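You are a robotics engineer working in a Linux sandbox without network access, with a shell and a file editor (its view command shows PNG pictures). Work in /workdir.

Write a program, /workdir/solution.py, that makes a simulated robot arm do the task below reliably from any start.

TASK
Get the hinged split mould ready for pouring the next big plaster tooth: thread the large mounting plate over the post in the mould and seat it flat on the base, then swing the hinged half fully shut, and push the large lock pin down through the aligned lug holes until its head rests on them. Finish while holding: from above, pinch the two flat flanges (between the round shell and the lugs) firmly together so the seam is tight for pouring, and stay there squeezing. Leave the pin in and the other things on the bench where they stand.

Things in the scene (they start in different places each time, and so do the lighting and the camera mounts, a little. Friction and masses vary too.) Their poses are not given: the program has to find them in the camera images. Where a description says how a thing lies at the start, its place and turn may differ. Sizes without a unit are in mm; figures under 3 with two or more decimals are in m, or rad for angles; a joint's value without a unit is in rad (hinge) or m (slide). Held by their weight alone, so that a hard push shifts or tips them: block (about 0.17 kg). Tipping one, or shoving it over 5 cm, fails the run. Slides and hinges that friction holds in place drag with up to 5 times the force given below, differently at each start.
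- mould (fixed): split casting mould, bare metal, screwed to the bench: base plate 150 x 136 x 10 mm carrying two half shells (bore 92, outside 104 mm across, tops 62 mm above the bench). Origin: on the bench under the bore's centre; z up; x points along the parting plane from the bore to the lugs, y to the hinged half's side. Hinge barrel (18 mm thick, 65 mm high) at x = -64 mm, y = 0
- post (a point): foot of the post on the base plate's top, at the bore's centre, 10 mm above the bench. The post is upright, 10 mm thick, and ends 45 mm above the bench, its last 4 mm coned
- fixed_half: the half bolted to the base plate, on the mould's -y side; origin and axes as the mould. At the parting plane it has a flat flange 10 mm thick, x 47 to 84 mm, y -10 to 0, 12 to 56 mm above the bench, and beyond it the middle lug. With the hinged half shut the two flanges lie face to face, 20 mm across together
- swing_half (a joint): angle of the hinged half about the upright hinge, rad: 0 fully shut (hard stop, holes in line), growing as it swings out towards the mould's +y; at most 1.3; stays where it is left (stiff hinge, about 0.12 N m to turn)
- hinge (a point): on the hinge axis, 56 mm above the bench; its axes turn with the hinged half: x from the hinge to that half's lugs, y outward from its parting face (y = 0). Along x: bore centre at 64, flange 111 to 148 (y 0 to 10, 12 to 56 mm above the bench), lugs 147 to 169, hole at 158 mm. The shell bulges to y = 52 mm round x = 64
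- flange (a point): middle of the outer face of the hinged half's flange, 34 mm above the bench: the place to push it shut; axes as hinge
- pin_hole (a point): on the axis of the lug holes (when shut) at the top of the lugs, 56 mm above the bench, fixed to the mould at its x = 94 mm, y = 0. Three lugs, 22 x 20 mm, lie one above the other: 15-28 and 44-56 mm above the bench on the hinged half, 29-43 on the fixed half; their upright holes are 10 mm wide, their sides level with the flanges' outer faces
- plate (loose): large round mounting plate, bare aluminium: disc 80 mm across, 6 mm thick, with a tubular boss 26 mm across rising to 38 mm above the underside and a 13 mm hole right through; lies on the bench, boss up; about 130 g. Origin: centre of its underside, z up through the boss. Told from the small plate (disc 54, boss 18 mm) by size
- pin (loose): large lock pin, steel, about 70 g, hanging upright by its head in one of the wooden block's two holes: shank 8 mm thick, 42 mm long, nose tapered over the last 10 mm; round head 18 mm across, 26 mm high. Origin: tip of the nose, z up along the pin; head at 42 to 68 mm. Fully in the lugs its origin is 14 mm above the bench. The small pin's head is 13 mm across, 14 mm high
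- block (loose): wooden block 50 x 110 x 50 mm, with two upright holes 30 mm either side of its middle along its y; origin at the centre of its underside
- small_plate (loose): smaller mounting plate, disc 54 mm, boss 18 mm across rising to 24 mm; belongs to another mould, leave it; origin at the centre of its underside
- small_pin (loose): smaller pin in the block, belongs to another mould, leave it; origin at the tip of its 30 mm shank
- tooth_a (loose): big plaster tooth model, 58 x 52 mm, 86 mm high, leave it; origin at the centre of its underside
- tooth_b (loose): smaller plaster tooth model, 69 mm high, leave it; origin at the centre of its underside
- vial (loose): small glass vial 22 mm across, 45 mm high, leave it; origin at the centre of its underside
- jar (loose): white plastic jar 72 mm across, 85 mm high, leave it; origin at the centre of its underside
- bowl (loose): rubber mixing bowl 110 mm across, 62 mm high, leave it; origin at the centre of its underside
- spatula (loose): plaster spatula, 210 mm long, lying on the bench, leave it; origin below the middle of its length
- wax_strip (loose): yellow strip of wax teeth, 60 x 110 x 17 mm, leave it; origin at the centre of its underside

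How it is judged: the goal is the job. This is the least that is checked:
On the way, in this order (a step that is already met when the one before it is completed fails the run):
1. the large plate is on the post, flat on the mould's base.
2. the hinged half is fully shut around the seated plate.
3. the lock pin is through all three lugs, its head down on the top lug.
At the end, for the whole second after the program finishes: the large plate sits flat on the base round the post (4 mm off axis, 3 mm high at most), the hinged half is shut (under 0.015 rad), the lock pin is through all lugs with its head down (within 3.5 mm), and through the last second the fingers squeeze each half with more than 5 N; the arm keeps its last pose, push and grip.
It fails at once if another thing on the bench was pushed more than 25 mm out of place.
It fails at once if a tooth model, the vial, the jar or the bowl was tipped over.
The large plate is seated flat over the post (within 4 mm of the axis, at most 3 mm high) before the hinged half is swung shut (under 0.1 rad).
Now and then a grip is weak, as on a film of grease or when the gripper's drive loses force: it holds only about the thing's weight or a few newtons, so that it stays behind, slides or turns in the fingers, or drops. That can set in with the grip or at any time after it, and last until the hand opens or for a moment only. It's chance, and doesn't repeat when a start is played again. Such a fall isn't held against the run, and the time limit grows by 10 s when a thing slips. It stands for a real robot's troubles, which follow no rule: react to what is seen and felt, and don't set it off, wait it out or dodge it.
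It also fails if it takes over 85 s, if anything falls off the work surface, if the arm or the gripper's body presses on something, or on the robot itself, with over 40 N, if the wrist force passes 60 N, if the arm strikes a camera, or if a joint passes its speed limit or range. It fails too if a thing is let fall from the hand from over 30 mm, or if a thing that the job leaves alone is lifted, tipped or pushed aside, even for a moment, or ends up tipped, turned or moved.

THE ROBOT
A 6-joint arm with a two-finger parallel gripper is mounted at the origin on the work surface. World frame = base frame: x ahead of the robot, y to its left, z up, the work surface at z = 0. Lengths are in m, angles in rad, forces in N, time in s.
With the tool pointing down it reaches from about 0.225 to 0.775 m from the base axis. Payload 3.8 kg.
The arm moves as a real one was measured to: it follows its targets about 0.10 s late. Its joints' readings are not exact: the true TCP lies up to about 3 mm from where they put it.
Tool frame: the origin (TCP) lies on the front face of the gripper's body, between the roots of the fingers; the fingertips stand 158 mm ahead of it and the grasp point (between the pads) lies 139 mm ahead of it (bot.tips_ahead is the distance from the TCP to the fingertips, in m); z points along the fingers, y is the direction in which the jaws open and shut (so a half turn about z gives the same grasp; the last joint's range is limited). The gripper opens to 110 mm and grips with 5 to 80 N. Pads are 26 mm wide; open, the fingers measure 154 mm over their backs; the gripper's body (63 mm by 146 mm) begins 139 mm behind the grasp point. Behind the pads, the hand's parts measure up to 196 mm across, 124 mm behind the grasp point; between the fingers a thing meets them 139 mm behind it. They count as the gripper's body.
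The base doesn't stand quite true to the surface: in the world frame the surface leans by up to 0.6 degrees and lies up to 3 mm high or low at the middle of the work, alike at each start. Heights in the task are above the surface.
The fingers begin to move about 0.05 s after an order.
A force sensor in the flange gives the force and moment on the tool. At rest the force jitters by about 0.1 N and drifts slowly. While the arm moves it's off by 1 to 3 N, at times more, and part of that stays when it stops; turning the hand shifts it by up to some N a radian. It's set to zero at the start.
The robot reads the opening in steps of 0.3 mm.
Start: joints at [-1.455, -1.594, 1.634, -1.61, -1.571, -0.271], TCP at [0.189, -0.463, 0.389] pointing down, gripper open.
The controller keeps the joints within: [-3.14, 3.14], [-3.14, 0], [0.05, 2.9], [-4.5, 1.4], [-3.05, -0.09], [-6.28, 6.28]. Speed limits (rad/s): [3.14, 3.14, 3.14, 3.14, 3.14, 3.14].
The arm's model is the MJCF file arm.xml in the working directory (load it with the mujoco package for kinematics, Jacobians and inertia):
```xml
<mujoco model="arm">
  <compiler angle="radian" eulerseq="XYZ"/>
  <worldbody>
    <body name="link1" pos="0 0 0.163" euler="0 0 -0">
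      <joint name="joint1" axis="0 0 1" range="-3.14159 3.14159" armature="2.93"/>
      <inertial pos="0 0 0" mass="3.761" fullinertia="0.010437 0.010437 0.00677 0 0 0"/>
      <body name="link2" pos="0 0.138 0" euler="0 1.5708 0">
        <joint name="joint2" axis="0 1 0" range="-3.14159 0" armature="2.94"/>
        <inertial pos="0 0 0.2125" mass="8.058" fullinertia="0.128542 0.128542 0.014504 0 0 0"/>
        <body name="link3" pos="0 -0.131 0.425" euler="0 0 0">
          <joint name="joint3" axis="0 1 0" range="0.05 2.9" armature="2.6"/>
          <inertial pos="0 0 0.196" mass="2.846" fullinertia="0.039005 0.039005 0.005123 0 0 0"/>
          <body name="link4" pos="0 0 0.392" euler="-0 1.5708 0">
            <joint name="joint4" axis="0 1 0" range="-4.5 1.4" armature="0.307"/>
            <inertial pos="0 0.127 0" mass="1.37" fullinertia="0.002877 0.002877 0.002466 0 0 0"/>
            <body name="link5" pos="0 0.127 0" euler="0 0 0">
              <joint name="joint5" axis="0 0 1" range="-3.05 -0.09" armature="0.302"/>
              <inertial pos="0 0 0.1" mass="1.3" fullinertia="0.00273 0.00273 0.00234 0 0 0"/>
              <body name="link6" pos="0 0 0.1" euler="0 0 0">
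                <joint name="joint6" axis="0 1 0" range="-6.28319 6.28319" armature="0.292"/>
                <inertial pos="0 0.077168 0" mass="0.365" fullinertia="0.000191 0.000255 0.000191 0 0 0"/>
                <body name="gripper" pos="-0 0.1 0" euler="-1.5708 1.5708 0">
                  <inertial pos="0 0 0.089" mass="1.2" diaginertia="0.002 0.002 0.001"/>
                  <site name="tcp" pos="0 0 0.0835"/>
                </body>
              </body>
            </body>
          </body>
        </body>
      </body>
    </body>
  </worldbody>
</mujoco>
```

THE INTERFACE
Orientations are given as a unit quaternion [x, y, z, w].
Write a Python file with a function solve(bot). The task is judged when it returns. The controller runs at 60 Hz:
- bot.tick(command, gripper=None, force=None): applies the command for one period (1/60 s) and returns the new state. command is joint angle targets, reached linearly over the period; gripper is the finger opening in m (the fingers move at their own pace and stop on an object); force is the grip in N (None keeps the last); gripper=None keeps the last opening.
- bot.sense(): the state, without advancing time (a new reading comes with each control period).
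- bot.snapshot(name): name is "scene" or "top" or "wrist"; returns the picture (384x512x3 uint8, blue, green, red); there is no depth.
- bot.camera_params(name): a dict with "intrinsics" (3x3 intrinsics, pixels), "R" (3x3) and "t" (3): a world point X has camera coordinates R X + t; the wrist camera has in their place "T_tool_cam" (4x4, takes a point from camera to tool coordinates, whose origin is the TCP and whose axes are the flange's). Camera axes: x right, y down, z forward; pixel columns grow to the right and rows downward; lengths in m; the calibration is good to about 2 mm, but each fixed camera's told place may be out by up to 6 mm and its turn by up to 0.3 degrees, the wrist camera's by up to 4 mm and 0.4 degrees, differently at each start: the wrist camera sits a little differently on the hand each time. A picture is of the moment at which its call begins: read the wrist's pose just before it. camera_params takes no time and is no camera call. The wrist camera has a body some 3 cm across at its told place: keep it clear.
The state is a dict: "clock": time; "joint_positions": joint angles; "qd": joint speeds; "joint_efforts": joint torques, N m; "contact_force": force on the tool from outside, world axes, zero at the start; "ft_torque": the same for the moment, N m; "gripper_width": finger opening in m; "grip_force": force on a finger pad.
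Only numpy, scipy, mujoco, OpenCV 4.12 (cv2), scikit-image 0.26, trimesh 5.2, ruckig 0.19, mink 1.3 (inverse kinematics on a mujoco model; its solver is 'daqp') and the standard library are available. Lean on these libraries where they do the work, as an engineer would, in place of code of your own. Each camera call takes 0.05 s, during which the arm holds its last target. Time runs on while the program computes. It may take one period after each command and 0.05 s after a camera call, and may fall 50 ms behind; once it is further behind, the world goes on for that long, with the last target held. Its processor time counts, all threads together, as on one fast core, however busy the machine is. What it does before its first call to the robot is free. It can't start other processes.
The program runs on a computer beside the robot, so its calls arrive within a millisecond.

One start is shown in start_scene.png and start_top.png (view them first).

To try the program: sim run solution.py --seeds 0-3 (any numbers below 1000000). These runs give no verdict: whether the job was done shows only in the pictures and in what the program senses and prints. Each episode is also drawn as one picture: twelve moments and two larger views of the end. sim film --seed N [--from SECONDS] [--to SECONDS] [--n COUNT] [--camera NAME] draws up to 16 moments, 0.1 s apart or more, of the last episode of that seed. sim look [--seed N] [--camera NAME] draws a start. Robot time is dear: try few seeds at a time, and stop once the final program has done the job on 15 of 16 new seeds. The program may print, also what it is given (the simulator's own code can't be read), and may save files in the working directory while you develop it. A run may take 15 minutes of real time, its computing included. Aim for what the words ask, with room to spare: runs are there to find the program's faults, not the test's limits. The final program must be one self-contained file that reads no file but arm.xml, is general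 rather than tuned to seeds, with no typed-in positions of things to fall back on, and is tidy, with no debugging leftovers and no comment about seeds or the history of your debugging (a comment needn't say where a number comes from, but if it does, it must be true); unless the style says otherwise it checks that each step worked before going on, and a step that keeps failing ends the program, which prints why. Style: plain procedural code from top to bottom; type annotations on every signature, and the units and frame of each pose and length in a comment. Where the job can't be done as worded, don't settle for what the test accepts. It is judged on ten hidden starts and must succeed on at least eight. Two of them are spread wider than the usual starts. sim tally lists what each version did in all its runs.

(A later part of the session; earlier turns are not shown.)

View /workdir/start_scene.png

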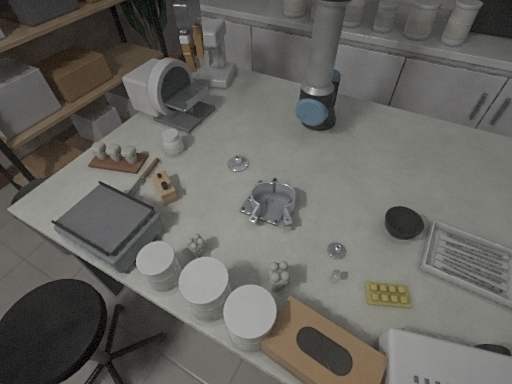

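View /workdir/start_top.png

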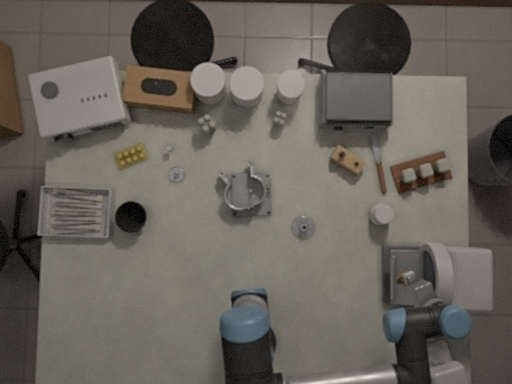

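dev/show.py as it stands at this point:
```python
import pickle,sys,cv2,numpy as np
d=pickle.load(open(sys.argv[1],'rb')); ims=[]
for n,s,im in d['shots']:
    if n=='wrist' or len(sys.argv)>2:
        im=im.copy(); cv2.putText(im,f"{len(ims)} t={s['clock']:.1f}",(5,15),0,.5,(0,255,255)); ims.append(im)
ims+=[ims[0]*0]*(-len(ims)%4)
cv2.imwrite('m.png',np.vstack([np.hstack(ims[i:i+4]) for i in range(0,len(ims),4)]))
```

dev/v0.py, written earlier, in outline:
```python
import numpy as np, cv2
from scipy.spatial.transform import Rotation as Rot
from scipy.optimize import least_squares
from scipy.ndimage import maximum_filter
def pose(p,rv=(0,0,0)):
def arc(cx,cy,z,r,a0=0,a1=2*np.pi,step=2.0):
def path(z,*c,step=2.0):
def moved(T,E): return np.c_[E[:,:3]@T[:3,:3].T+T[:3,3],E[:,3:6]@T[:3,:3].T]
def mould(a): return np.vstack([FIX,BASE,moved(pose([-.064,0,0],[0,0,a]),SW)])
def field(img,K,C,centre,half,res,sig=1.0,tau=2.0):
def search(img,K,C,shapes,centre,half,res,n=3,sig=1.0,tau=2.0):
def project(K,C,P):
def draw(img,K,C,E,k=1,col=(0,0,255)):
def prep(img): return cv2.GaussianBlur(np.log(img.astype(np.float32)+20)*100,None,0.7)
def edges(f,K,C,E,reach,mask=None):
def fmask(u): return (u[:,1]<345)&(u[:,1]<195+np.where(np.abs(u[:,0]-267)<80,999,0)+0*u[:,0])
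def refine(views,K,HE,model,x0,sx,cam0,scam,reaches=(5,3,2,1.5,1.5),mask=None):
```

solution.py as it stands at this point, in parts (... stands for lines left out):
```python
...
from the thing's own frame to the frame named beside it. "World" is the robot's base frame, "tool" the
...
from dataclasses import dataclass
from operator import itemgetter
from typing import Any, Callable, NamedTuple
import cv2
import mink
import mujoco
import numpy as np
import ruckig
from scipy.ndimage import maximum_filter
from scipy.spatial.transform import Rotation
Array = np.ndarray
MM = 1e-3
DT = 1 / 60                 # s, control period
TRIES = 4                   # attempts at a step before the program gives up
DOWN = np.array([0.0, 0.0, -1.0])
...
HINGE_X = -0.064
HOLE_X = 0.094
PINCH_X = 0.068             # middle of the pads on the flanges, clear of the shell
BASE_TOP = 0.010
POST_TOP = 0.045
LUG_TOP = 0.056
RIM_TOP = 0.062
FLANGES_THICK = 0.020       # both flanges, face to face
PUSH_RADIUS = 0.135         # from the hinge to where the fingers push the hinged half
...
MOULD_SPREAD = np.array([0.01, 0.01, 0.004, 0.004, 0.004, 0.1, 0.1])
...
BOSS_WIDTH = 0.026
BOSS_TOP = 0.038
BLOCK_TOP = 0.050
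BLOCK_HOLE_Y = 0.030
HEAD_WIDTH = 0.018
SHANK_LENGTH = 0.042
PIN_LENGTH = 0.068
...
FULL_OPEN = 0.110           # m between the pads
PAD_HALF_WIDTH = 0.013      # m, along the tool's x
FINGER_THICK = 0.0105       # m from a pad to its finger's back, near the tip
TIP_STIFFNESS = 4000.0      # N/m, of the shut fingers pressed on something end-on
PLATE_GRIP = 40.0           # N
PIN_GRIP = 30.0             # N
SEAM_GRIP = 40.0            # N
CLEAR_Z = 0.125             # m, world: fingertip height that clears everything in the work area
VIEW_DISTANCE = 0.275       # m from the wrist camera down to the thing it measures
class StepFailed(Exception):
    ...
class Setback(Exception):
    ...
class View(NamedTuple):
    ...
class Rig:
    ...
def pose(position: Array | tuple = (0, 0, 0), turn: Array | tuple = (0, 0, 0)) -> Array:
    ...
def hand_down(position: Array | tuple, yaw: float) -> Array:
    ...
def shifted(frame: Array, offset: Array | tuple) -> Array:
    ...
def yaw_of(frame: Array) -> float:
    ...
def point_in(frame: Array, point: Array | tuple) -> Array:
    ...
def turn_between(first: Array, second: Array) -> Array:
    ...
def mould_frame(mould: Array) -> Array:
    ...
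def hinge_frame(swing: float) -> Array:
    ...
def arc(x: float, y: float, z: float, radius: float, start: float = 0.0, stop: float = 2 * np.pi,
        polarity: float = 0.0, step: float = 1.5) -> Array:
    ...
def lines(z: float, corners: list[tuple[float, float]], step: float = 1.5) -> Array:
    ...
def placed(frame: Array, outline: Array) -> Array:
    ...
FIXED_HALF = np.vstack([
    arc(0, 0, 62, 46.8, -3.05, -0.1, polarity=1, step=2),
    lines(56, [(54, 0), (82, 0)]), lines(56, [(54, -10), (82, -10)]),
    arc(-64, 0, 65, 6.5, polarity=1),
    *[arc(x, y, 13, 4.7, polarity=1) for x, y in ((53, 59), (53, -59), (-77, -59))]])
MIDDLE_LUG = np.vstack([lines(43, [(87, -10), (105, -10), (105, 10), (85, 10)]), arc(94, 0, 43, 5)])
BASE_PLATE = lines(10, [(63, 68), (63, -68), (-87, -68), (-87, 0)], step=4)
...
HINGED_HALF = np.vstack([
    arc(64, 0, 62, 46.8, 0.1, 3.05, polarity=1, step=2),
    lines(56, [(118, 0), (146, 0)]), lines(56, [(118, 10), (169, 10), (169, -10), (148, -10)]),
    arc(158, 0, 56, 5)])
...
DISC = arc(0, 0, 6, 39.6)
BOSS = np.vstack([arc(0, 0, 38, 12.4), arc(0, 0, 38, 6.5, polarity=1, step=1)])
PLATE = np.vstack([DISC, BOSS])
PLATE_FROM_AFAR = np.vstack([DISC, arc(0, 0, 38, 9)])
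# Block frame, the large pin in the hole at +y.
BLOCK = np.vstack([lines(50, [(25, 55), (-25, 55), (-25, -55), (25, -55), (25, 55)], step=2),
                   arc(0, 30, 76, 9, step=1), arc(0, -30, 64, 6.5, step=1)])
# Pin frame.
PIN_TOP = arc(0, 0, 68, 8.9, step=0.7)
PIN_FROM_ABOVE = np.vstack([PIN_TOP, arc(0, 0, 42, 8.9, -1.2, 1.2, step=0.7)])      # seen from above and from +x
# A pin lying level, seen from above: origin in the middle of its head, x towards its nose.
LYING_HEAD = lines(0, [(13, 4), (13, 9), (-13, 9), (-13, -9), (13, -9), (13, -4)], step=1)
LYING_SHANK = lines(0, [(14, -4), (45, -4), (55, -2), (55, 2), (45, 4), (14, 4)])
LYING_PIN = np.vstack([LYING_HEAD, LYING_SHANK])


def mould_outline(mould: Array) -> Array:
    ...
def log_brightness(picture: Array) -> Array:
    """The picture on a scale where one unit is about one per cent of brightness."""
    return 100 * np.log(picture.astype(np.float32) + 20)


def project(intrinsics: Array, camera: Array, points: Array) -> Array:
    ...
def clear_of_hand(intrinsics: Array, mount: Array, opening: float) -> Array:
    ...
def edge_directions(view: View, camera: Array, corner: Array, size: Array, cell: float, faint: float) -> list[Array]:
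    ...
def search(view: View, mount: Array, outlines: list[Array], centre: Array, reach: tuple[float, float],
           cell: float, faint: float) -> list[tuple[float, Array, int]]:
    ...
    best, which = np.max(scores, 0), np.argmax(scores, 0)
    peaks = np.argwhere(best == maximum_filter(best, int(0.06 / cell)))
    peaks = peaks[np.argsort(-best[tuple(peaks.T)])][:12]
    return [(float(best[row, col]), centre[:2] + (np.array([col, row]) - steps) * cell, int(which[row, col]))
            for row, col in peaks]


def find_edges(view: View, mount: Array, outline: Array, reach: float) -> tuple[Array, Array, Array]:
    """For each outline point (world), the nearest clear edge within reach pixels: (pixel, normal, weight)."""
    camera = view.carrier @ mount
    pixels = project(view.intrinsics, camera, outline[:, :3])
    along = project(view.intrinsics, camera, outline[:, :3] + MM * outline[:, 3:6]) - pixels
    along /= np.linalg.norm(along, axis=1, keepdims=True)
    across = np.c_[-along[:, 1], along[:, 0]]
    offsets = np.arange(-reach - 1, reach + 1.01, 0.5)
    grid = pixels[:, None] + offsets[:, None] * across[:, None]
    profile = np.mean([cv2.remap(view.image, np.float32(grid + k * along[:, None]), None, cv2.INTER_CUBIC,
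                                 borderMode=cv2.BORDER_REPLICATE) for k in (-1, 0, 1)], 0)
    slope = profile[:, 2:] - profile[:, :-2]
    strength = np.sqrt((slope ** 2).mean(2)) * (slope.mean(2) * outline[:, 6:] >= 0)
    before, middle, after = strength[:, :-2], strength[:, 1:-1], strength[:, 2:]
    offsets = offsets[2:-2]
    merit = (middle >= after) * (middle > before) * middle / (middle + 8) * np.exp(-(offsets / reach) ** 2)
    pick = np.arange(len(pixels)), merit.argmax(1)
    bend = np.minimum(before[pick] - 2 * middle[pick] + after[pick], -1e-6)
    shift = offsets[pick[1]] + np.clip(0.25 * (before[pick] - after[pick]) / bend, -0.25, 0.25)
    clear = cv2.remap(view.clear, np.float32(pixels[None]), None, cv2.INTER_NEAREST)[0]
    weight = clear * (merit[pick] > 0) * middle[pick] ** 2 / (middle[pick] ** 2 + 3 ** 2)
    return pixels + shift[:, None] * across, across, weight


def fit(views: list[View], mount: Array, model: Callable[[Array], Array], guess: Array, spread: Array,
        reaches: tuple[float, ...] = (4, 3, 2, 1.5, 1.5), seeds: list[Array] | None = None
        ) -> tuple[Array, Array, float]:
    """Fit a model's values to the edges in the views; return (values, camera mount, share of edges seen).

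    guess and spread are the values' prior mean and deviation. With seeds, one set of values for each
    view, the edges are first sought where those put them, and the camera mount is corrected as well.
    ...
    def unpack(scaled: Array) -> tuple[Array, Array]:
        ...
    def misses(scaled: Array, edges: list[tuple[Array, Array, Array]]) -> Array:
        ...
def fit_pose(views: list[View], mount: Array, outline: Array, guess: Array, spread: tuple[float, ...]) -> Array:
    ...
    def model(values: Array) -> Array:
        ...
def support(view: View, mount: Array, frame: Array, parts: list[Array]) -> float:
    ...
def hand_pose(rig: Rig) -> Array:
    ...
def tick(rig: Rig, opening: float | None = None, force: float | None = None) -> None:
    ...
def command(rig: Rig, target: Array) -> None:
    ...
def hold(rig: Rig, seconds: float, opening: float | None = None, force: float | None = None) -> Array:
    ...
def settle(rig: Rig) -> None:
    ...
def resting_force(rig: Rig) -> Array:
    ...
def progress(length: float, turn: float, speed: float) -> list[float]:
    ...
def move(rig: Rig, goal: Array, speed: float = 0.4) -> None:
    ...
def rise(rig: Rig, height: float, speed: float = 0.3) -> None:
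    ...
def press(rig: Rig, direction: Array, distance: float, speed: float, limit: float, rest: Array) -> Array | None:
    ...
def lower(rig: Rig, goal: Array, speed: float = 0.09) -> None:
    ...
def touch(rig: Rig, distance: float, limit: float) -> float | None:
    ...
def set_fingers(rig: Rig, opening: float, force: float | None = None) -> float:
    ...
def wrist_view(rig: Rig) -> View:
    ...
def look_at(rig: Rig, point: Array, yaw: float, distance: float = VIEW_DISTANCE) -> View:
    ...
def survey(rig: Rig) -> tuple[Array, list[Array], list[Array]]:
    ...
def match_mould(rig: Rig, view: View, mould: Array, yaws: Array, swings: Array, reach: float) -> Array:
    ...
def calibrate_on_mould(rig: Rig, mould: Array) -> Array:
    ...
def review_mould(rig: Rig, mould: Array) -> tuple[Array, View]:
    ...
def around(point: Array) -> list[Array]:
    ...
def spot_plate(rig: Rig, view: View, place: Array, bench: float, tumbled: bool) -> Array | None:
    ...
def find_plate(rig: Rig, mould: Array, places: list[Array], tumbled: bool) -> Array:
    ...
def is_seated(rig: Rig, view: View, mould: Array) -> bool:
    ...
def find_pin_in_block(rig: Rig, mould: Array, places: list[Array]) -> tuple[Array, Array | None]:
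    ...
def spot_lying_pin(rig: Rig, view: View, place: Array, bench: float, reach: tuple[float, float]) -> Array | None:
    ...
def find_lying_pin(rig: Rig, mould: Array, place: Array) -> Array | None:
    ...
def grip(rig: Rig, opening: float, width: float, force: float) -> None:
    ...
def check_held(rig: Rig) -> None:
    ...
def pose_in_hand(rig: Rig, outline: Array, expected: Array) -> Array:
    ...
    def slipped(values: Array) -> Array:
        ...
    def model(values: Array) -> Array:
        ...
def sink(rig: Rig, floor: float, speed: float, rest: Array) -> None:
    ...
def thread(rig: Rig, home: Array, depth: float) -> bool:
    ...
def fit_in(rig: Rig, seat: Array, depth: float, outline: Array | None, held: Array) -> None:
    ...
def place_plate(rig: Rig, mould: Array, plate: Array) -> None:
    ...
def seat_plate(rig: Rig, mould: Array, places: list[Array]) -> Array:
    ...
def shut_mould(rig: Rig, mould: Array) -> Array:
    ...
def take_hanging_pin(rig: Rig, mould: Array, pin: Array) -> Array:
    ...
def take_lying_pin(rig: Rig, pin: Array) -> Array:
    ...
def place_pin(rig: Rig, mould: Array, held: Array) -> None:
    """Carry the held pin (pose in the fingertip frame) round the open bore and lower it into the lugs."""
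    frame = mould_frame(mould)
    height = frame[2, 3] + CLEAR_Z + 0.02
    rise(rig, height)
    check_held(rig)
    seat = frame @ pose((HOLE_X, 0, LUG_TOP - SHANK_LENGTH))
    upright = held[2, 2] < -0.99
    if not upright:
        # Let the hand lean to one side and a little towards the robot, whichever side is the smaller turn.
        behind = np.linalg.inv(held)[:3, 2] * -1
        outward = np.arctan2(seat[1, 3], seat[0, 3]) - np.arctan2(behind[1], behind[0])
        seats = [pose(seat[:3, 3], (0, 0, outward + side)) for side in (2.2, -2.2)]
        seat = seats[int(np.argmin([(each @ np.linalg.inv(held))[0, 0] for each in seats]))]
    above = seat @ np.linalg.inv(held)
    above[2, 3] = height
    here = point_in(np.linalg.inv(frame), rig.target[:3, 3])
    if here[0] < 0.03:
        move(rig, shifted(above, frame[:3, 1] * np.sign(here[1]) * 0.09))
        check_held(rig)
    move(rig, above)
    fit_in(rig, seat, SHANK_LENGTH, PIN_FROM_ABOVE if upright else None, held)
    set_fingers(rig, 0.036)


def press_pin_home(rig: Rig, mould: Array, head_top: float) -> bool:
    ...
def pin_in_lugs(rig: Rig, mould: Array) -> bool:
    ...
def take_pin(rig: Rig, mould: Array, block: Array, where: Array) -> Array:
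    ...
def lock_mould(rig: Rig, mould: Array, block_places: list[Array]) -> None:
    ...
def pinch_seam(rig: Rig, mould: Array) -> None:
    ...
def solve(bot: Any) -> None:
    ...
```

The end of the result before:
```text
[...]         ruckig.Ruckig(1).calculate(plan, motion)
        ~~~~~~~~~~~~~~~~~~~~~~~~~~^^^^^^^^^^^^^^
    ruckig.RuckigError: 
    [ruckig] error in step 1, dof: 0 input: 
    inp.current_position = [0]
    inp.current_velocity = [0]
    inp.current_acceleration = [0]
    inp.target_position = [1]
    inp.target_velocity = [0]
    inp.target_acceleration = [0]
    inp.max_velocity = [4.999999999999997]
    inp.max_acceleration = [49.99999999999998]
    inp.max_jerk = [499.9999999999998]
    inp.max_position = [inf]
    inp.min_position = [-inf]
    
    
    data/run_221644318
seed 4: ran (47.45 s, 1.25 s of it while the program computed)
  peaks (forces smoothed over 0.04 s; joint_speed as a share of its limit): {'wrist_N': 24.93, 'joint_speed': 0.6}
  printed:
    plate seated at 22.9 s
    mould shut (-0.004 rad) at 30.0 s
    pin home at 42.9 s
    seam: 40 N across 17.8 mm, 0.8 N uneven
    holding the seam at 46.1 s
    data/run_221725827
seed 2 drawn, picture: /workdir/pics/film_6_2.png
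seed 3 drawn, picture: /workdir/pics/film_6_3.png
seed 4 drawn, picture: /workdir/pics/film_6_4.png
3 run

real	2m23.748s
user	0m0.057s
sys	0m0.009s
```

```bash
cd /workdir; cat data/run_221751265.txt; echo; cat data/run_221725827.txt; python dev/show.py data/run_221751265.pkl; wc -l solution.py
```

View /workdir/m.png

```text
2.90 match_mould [ 614.6   33.9   -0.6    0.5    0.9 -168.4  860. ]
4.61 match_mould [ 611.8   30.3   -0.9    0.7    1.9 -166.6  860.5]
6.36 match_mould [ 615.2   27.1   -1.1    0.6   -0.7 -167.1  859.5]
9.03 press (np.float64(59.3), None, array([681.3,  14.2,  64.1]))
9.99 press (20.0, array([-2.9, -0.5,  9.7]), array([681.3,  14.2,  54.9]))
9.99 touch 0.057296093559739476
9.99 calibrate_on_mould (array([ 615.1,   30.5,    1.3,    1.8,    0.1, -167.1,  859.8]), array([ -68.8,    9.9, -224.8]))
12.14 support 0.70 (array([ 517.6, -342.7,    1.2]), array([-0., -0.,  1.]), array([ 1., -0.,  0.]))
12.14 support 0.29 (array([ 615.8, -228.7,    1.2]), array([-0., -0.,  1.]), array([1., 0., 0.]))
12.14 support 0.16 (array([ 581.3, -511.9,    1.3]), array([ 0., -0.,  1.]), array([ 1., -0., -0.]))
13.64 press (np.float64(69.8), None, array([ 517.6, -342.7,   55.2]))
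14.74 press (40.0, None, array([ 517.6, -342.7,   15.2]))
14.94 set_fingers ((0.0, 40.0), 22.4, 40.0)
17.46 pose_in_hand ((array([ 0., -0., 14.]), array([-0., -0., -1.]), array([1., 0., 0.])), (array([ 0., -0., 14.]), array([-0., -0., -1.]), array([1., 0., 0.])))
19.86 press (np.float64(16.0), None, array([615.1,  30.4,  50.3]))
20.73 press (np.float64(20.0), None, array([615.1,  30.4,  30.3]))
21.29 press (np.float64(8.0), array([-1.5,  0.5,  7.9]), array([615.1,  30.4,  25.1]))
21.59 set_fingers ((0.04,), 40.0, 0.0)
22.84 match_mould [ 615.3   30.5    1.2    0.1    1.  -168.9  862.5]
22.84 support 0.79 (array([615.6,  30.3,  10.3]), array([-0.01,  0.  ,  1.  ]), array([ 0.99, -0.17,  0.01]))
25.30 press (np.float64(74.2), None, array([638.3, 147.3,  39.3]))
28.28 press (12.0, array([ 6. , 13.7,  0.4]), array([688.2,  37.8,  39.3]))
29.97 match_mould [ 615.1   30.3    0.8   -0.7    2.  -168.4   -1.1]
29.97 support 0.84 (array([616. ,  30.5,  12.9]), array([-0.,  0.,  1.]), array([ 0.99, -0.17,  0.  ]))
31.57 support 0.81 (array([ 605.1, -207.4,    1.8]), array([-0., -0.,  1.]), array([0.99, 0.17, 0.  ]))
31.57 support 0.82 (array([ 599.8, -178.1,    9.8]), array([-0.,  0.,  1.]), array([1., 0., 0.]))
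31.57 support 0.61 (array([ 608.7, -236.2,    9.8]), array([-0.,  0.,  1.]), array([ 1., -0.,  0.]))
33.02 press (np.float64(36.7), None, array([ 599.8, -178.1,   84.8]))
34.01 press (np.float64(28.0), None, array([ 599.8, -178.1,   56.8]))
34.29 set_fingers ((0.0, 30.0), 14.7, 30.1)
37.01 pose_in_hand ((array([-0.,  0., 47.]), array([ 0.,  0., -1.]), array([-1.,  0.,  0.])), (array([14.4,  0. , 51.5]), array([-0.26,  0.  , -0.97]), array([-0.97,  0.  ,  0.26])))
39.85 press (np.float64(16.0), None, array([708.6,  14.5, 100.8]))
40.27 press (np.float64(27.0), array([ 1.7, -0.5,  6.8]), array([708.6,  14.5,  93.4]))
41.25 press (np.float64(27.6), array([ 3.9, -0.4,  3.1]), array([708.6,  14.5,  83.9]))
41.93 press (np.float64(18.3), array([ 4. , -0.1,  3. ]), array([709.1,  14.4,  80.9]))
42.40 press (np.float64(15.3), array([ 4.4, -0.4,  3. ]), array([709.6,  14.4,  80.4]))
43.05 press (np.float64(14.8), array([ 4.1, -1.3,  2.9]), array([710.1,  14.4,  77.9]))
43.48 press (np.float64(12.2), array([ 4.2, -0.1,  2.9]), array([710.6,  14.2,  77.8]))
44.03 press (np.float64(12.1), array([ 4.5, -1.3,  2.1]), array([711.1,  14.2,  76.3]))
44.62 press (np.float64(10.7), array([ 4.7, -0.2,  2.5]), array([711.7,  14. ,  74.6]))
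45.10 press (np.float64(9.0), array([ 4.4, -0.4,  2.7]), array([712.2,  14. ,  73.9]))
45.58 press (np.float64(8.3), array([ 4.6, -0.8,  2.4]), array([712.8,  14. ,  73.2]))
46.08 press (np.float64(7.6), array([ 4.3, -1.5,  2.1]), array([713.3,  13.9,  72.3]))
46.70 press (np.float64(6.7), array([ 4.5, -0.3,  2.5]), array([713.8,  13.7,  70.1]))
47.25 press (np.float64(4.5), array([ 4.6, -0.3,  2.5]), array([714.4,  13.7,  68.8]))
47.70 press (np.float64(3.2), array([ 4.3, -0.8,  2.5]), array([714.9,  13.6,  68.5]))
48.20 press (np.float64(2.9), array([ 4.8, -0.8,  2.5]), array([715.4,  13.5,  67.5]))
48.75 press (np.float64(1.9), None, array([716. ,  13.4,  65.8]))
49.05 set_fingers ((0.036,), 35.9, 0.0)
50.42 set_fingers ((0.0, 20.0), 0.5, 0.0)
52.55 press (np.float64(26.8), None, array([707.9,  14.6,  71.3]))
52.55 touch None
53.98 support 0.49 (array([706.1,  15. ,  12.3]), array([-0.,  0.,  1.]), array([1., 0., 0.]))
53.98 support 0.52 (array([707.6,  16.4,  34.9]), array([-0.,  0.,  1.]), array([1., 0., 0.]))
55.12 support 0.60 (array([784.9,  -6.9,   9.9]), array([0., 0., 1.]), array([-0.96,  0.27,  0.  ]))
55.12 support 0.48 (array([745. ,   8.2,  10. ]), array([-0., -0.,  1.]), array([ 1.  , -0.03,  0.  ]))
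55.12 support 0.55 (array([610.4, -28.4,  10.1]), array([-0., -0.,  1.]), array([-0.97,  0.24, -0.  ]))
55.12 support 0.37 (array([850. , 102.2,  10.2]), array([-0., -0.,  1.]), array([-0.36,  0.93,  0.  ]))
55.12 support 0.44 (array([709.3,  14.9,  60.2]), array([-0.,  0.,  1.]), array([ 0.95, -0.31,  0.  ]))
55.12 support 0.35 (array([581.5,  96.3,  10.3]), array([ 0., -0.,  1.]), array([ 0.95, -0.31, -0.  ]))
56.34 support 0.76 (array([786.3,  -2.9,  11.3]), array([ 0., -0.,  1.]), array([-0.98,  0.17,  0.  ]))
56.34 support 0.52 (array([744.8,   8.2,   9.9]), array([ 0., -0.,  1.]), array([ 1.  , -0.06, -0.  ]))
56.34 support 0.38 (array([833.8,   7.6,  10.5]), array([-0., -0.,  1.]), array([-0.23,  0.97,  0.  ]))
56.34 support 0.20 (array([787. , -54. ,  10.4]), array([0., 0., 1.]), array([ 0.25, -0.97,  0.  ]))
57.38 support 0.59 (array([786.4,  -4.5,   9.1]), array([-0.,  0.,  1.]), array([-0.98,  0.22, -0.  ]))
57.38 support 0.54 (array([744.7,   8.8,   9.4]), array([-0., -0.,  1.]), array([ 1.  , -0.04,  0.  ]))
57.38 support 0.40 (array([833.1,   3.8,  10.2]), array([-0.,  0.,  1.]), array([-0.19,  0.98, -0.  ]))
57.38 support 0.22 (array([788.5, -54.4,  10.4]), array([ 0., -0.,  1.]), array([ 0.17, -0.99, -0.  ]))
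57.38 support 0.19 (array([703.8,  70.7,  60.7]), array([ 0., -0.,  1.]), array([-0.32, -0.95,  0.  ]))
57.38 support 0.00 (array([748.7,  79. ,  60.4]), array([-0., -0.,  1.]), array([-0.26,  0.97,  0.  ]))

2.68 match_mould [ 618.8 -103.8   -4.1   -0.1   -2.7 -570.1  864.3]
4.43 match_mould [ 619.1 -102.8   -4.3    0.5   -5.1 -571.5  864.2]
6.27 match_mould [ 618.  -102.5   -4.6    1.6   -6.1 -575.4  867.1]
8.90 press (np.float64(59.3), None, array([ 672.6, -144. ,   60.7]))
9.63 press (20.0, array([-2.1,  0.5,  7.8]), array([ 672.6, -144. ,   54.8]))
9.63 touch 0.056779332494864804
9.63 calibrate_on_mould (array([ 618.5, -103.2,    0.8,   -0.3,   -7.3, -571.7,  863.9]), array([ -65.4,    9.4, -227.7]))
11.95 support 0.80 (array([638. , 293.7,   0.2]), array([-0., -0.,  1.]), array([ 1., -0.,  0.]))
11.95 support 0.32 (array([705.8, 381.1,   0.9]), array([-0.,  0.,  1.]), array([1., 0., 0.]))
11.95 support 0.24 (array([680. , 423.4,   0.8]), array([-0., -0.,  1.]), array([ 1., -0.,  0.]))
13.50 press (np.float64(70.8), None, array([638. , 293.7,  54.2]))
14.58 press (40.0, None, array([638. , 293.7,  14.2]))
14.78 set_fingers ((0.0, 40.0), 22.4, 40.0)
17.33 pose_in_hand ((array([ 0.,  0., 14.]), array([ 0., -0., -1.]), array([ 1., -0.,  0.])), (array([ 0.,  0., 14.]), array([ 0., -0., -1.]), array([ 1., -0.,  0.])))
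19.77 press (np.float64(16.0), None, array([ 618.1, -103. ,   49.8]))
20.64 press (np.float64(20.0), None, array([ 618.1, -103. ,   29.8]))
21.32 press (np.float64(8.0), array([-2.6,  1.2,  9.5]), array([ 618.1, -103. ,   23.1]))
21.62 set_fingers ((0.04,), 40.0, 0.0)
22.89 match_mould [ 618.7 -103.4    1.7   -0.6   -8.4 -572.1  862.4]
22.89 support 0.96 (array([ 618.6, -103.5,   10.7]), array([-0.01,  0.  ,  1.  ]), array([ 0.84, -0.54,  0.  ]))
25.32 press (np.float64(71.3), None, array([685.2,  -4.8,  38.8]))
28.34 press (12.0, array([ 6.6, 12.8, -0.8]), array([ 688. , -125.2,   38.8]))
30.02 match_mould [ 618.4 -103.     1.4   -0.9   -9.8 -570.1   -4. ]
30.02 support 0.94 (array([ 618.9, -103.3,   11.6]), array([-0.01, -0.  ,  1.  ]), array([ 0.84, -0.54,  0.  ]))
31.49 support 0.75 (array([ 640.9, -294.2,    0.9]), array([-0., -0.,  1.]), array([0.94, 0.35, 0.  ]))
31.49 support 0.79 (array([ 630.5, -266.5,    8.9]), array([ 0., -0.,  1.]), array([ 1.,  0., -0.]))
31.49 support 0.51 (array([ 651.5, -323.7,    8.9]), array([ 0., -0.,  1.]), array([ 1., -0., -0.]))
32.98 press (np.float64(34.2), None, array([ 630.5, -266.5,   83.9]))
33.94 press (np.float64(28.0), None, array([ 630.5, -266.5,   55.9]))
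34.23 set_fingers ((0.0, 30.0), 14.7, 30.0)
36.31 pose_in_hand ((array([ 0.,  0., 47.]), array([ 0.,  0., -1.]), array([-1.,  0.,  0.])), (array([ 0.,  0., 47.]), array([ 0.,  0., -1.]), array([-1.,  0.,  0.])))
38.46 press (np.float64(16.0), None, array([ 697. , -153.6,   93.8]))
39.56 press (np.float64(27.0), None, array([ 697. , -153.6,   66.8]))
39.77 press (np.float64(8.0), array([-0.8,  0.3,  5.3]), array([ 697. , -153.6,   65.9]))
40.12 set_fingers ((0.036,), 35.9, 0.0)
40.96 set_fingers ((0.0, 20.0), 0.5, 0.0)
42.61 press (np.float64(28.2), array([-1.4, -0.2,  8.4]), array([ 697. , -153.6,   79.4]))
42.61 touch 0.08147590777466554
43.23 set_fingers ((0.04,), 39.7, 0.0)
44.91 press (np.float64(66.6), None, array([ 675.1, -139.5,   20.8]))
45.29 set_fingers ((0.0, 12.0), 19.3, 12.0)
45.88 set_fingers ((0.0, 40.0), 17.8, 40.0)
1008 solution.py
```

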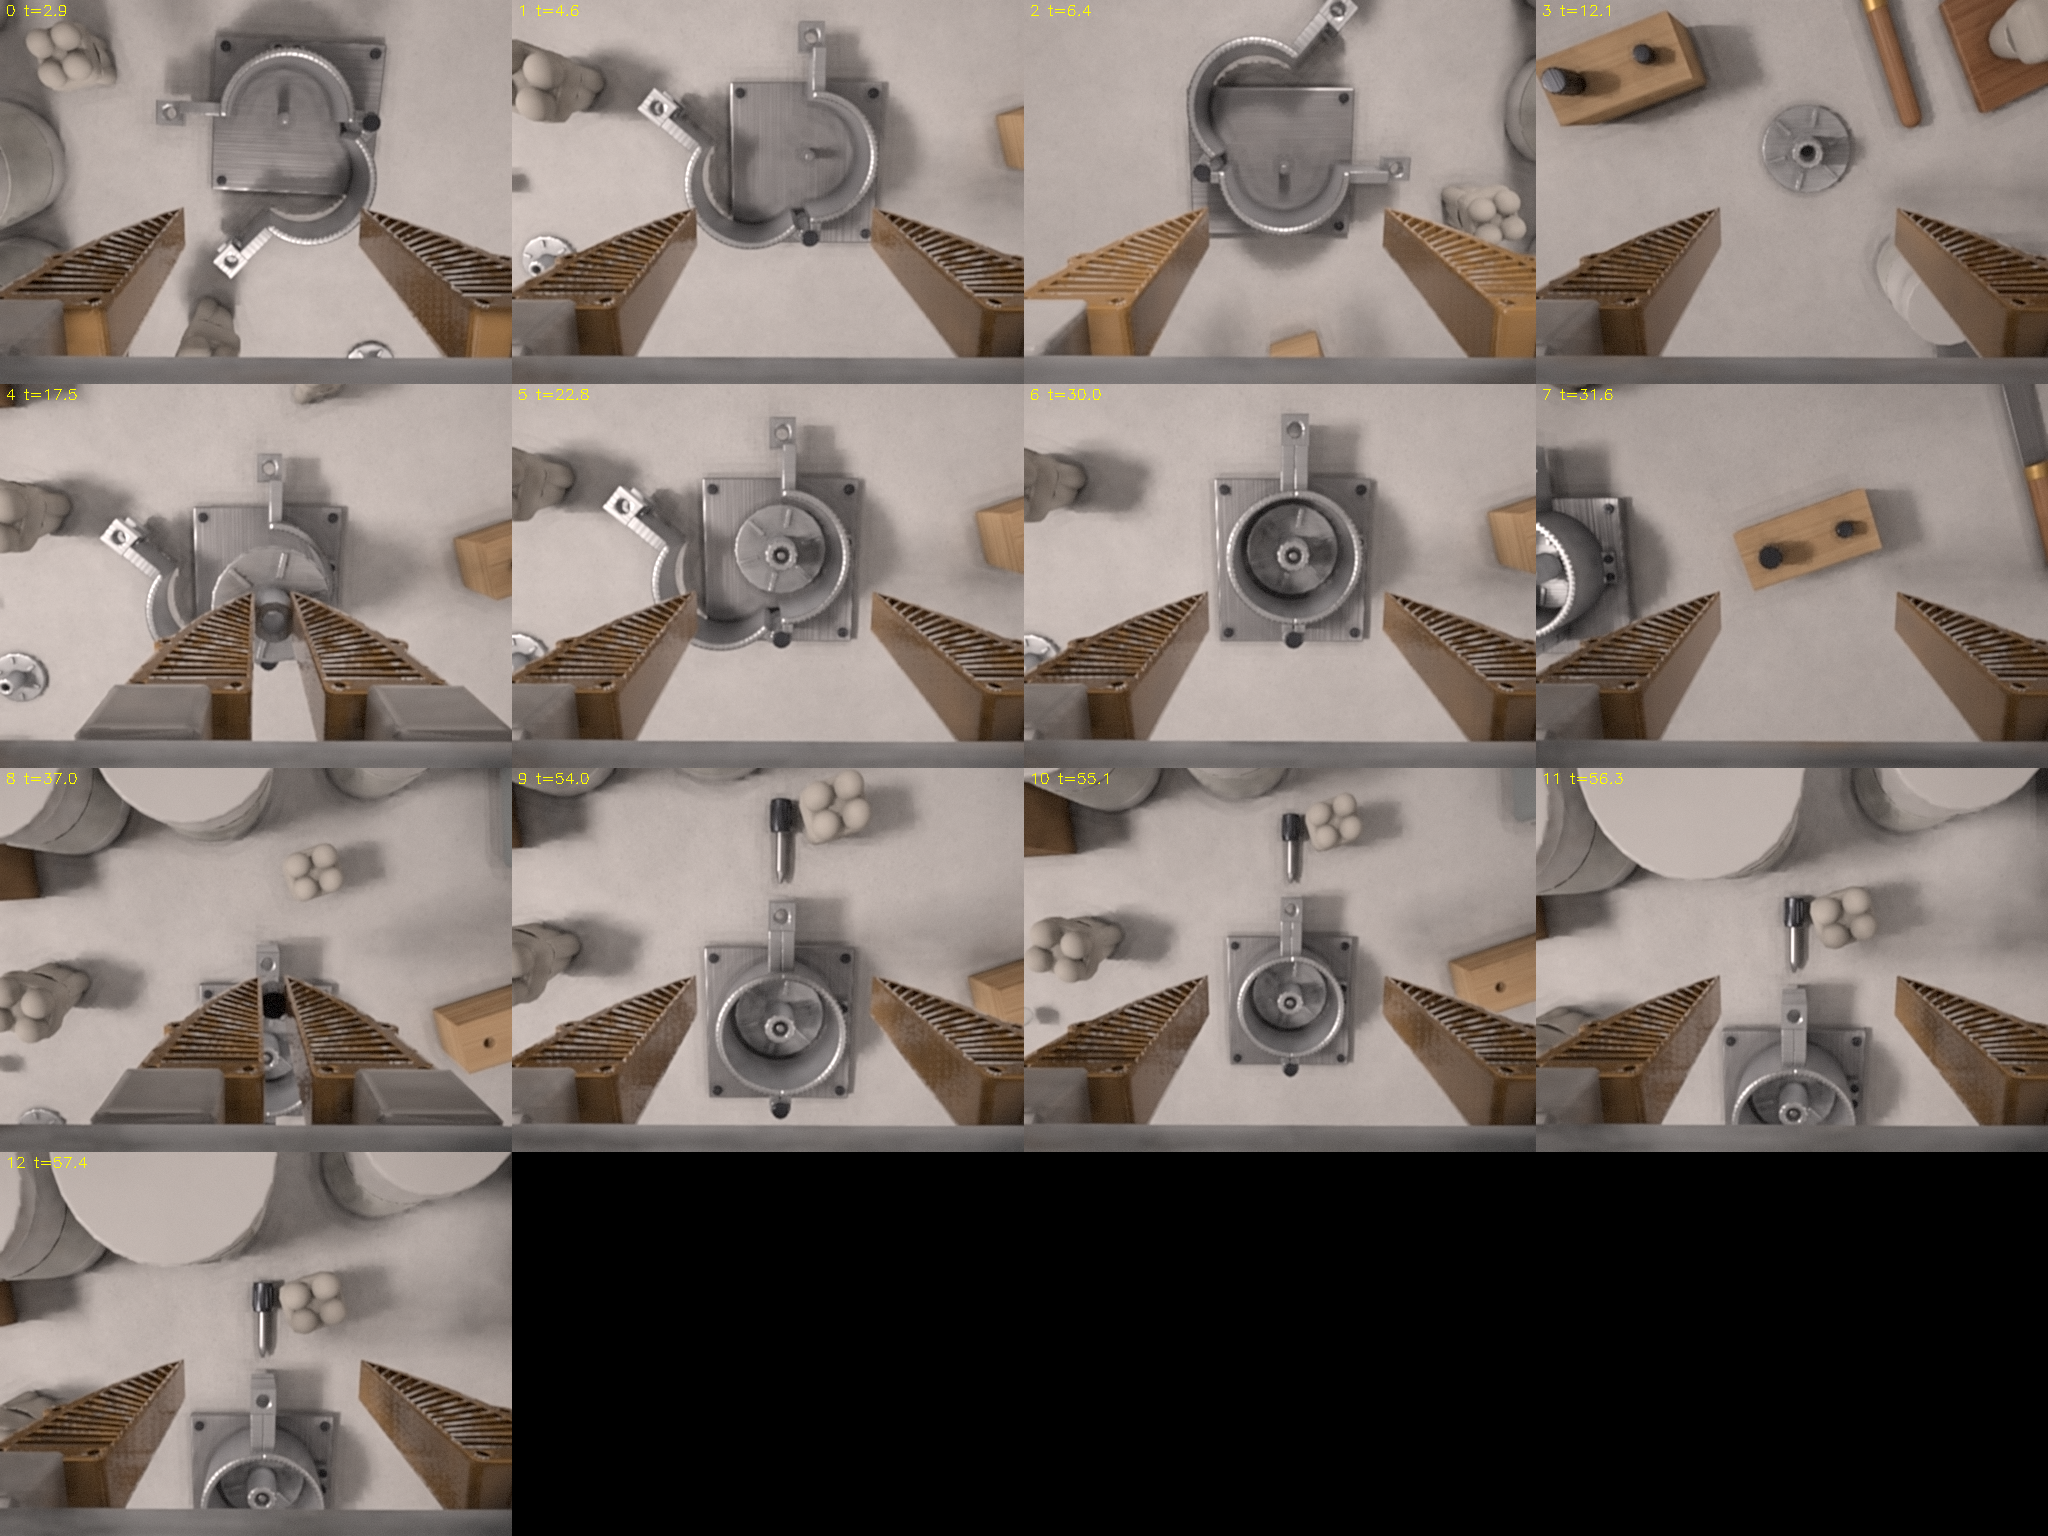

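```bash
cd /workdir; python - <<'E'
s=open('dev/b_shapes.py').read()
a=s.index("def find_edges"); b=s.index("def fit(")
s=s[:a]+'''def find_edges(view: View, mount: Array, outline: Array, reach: float) -> tuple[Array, Array, Array]:
    """For each outline point (world), the best edge within reach pixels: (pixel, normal, weight from 0 to 1)."""
    camera = view.carrier @ mount
    pixels = project(view.intrinsics, camera, outline[:, :3])
    along = project(view.intrinsics, camera, outline[:, :3] + MM * outline[:, 3:6]) - pixels
    along /= np.linalg.norm(along, axis=1, keepdims=True)
    across = np.c_[-along[:, 1], along[:, 0]]
    offsets = np.arange(-reach - 1, reach + 1.01, 0.5)
    grid = pixels[:, None] + offsets[:, None] * across[:, None]
    rows = [cv2.remap(view.image, np.float32(grid + k * along[:, None]), None, cv2.INTER_CUBIC,
                      borderMode=cv2.BORDER_REPLICATE) for k in (-1, 0, 1)]
    profile = np.mean(rows, 0)
    slope = profile[:, 2:] - profile[:, :-2]
    strength = np.sqrt((slope ** 2).mean(2)) * (slope.mean(2) * outline[:, 6:] >= 0)
    before, middle, after = strength[:, :-2], strength[:, 1:-1], strength[:, 2:]
    askew = (((rows[2] - rows[0])[:, 2:-2] / 2) ** 2).mean(2)
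    weight = (middle >= after) * (middle > before) * middle ** 2 / (middle ** 2 + 4 * askew + 2.5 ** 2)
    offsets = offsets[2:-2]
    pick = np.arange(len(pixels)), (weight * middle / (middle + 5) * np.exp(-(offsets / reach) ** 2)).argmax(1)
    bend = np.minimum(before[pick] - 2 * middle[pick] + after[pick], -1e-6)
    shift = offsets[pick[1]] + np.clip(0.25 * (before[pick] - after[pick]) / bend, -0.25, 0.25)
    clear = cv2.remap(view.clear, np.float32(pixels[None]), None, cv2.INTER_NEAREST)[0]
    return pixels + shift[:, None] * across, across, clear * weight[pick]


'''+s[b:]
s=s.replace('''    """The picture on a scale where one unit is about one per cent of brightness."""
    return 100 * np.log(picture.astype(np.float32) + 20)''','''    """The picture on a scale of about one unit per cent of brightness, flattened in the noisy darks."""
    return 120 * np.log(picture.astype(np.float32) + 60)''')
s=s.replace("PIN_TOP = arc(0, 0, 68, 8.9, step=0.7)","PIN_TOP = arc(0, 0, 68, 8.9, step=0.7)")
s=s.replace("PIN_FROM_ABOVE = np.vstack([PIN_TOP, arc(0, 0, 42, 8.9, -1.2, 1.2, step=0.7)])      # seen from above and from +x",
"HELD_PIN = np.vstack([arc(0, 0, 68, 8.9, polarity=1, step=0.5),        # the dark head, seen from above and from +x\n                      arc(0, 0, 42, 8.9, -1.2, 1.2, polarity=1, step=0.5)])")
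open('dev/b_shapes.py','w').write(s)
s=open('dev/d_task.py').read().replace("PIN_FROM_ABOVE","HELD_PIN"); open('dev/d_task.py','w').write(s)
E
cat dev/a_head.py dev/b_shapes.py dev/c_move.py dev/d_task.py > solution.py
cat > dev/off.py <<'E'
import sys,pickle,re; sys.path.insert(0,'.'); sys.path.insert(0,'dev')
from solution import *
import solution as S
from v0 import draw
np.set_printoptions(precision=2,suppress=True,linewidth=170)
cv2.setNumThreads(1)
TIP=pose((0,0,.1578)); _M=mujoco.MjModel.from_xml_path('arm.xml'); _D=mujoco.MjData(_M)
def fk(q):
    _D.qpos[:]=q; mujoco.mj_kinematics(_M,_D); T=np.eye(4); T[:3,:3]=_D.site_xmat[0].reshape(3,3); T[:3,3]=_D.site_xpos[0]; return T@TIP
def load(name):
    d=pickle.load(open(f'data/run_{name}.pkl','rb')); K=d['cams']['wrist']['intrinsics']; HE=np.linalg.inv(TIP)@d['cams']['wrist']['T_tool_cam']
    W=[(s,im) for n,s,im in d['shots'] if n=='wrist']
    mk=lambda H:[View(cv2.GaussianBlur(log_brightness(im),None,.6),K,fk(s['joint_positions']),clear_of_hand(K,H,s['gripper_width'])) for s,im in W]
    if 'mount' in d: H,g=d['mount'],d['mould']
    else:
        txt=open(f'data/run_{name}.txt').read().split('\n'); sd=[np.array(l.split('[')[1].strip(']').split(),float)/1000 for l in txt[:3]]
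        g,H,q=fit(mk(HE)[:3],HE,mould_outline,np.mean(sd,0),MOULD_SPREAD,(2,2,1.5,1.5),sd); print('cal',g*1000,q)
        t=[float(l.split()[2]) for l in txt if ' touch ' in l][0]; e=t-LUG_TOP-g[2]; H=shifted(H,(0,0,-e)); g[2]+=e
    return Rig(None,None,None,None,H,None),g,mk(H),[im for s,im in W],[s for s,im in W]
E
cat > dev/t5.py <<'E'
from off import *
out=[]
for name,ip,ih in (('221751265',8,4),('221725827',8,4)):
    rig,g,V,I,_=load(name); H=rig.mount
    for idx,outline,exp in ((ip,HELD_PIN,pose((0,0,.047),(0,np.pi,0))),(ih,PLATE,pose((0,0,.014),(np.pi,0,0)))):
        view=V[idx]._replace(carrier=np.eye(4)); pivot=pose((0,0,-.01))
        sl=lambda v: pivot@pose((v[0],0,v[1]),(0,v[2],0))@np.linalg.inv(pivot)@exp
        model=lambda v: placed(sl(v),outline)
        fits=[fit([view],H,model,np.array([0,s,t]),np.array([.0005,.004,.1])) for s in (-.006,0,.006,.012,.018) for t in (-.15,0,.15)]
        print([(f[0]*[1000,1000,57],round(f[2],3)) for f in sorted(fits,key=lambda f:-f[2])[:8]]); print('unmoved',fit([view],H,model,np.zeros(3),np.array([.0005,.0005,.005]))[::2])
        k=8 if idx==ip else 4; im=cv2.convertScaleAbs(cv2.resize(I[idx],None,fx=k,fy=k,interpolation=cv2.INTER_CUBIC),alpha=1.5); draw(im,view.intrinsics,H,model(np.zeros(3))[::3],k); out.append(cv2.getRectSubPix(im,(600,700),(270*k,228*k)))
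    sup=S.support
    def sp(*a):
        r=sup(*a); print(f'{r:.2f}',(a[2][:3,3]*1000).round(),end=' | '); return r
    S.support=sp; S.look_at=lambda *a,**k: cur
    p=V[3].carrier@[-.045,0,0,1]; spot_plate(rig,V[3],p[:2],g[2],False); print(); spot_plate(rig,V[3],p[:2],g[2],True); print()
    is_seated(rig,V[5],g);is_seated(rig,V[6],g);is_seated(rig,V[1],g); print()
    cur=V[7]; find_pin_in_block(rig,g,[(cur.carrier@[-.045,0,0,1])[:2]]); print()
    cur=V[6]; pin_in_lugs(rig,g); print()
    for v in V[9:]+V[:4]+V[5:8]: spot_lying_pin(rig,v,(v.carrier@[-.045,0,0,1])[:2],g[2],(.15,.24)); print()
    S.support=sup
cv2.imwrite('m.png',np.vstack([np.hstack(out[:2]),np.hstack(out[2:])]))
E
PYTHONPATH=dev python dev/t5.py
```

View /workdir/m.png

```text
Traceback (most recent call last):
  File "/workdir/dev/t5.py", line 1, in <module>
    from off import *
  File "/workdir/dev/off.py", line 2, in <module>
    from solution import *
  File "/workdir/solution.py", line 11, in <module>
    import cv2
ModuleNotFoundError: No module named 'cv2'
```

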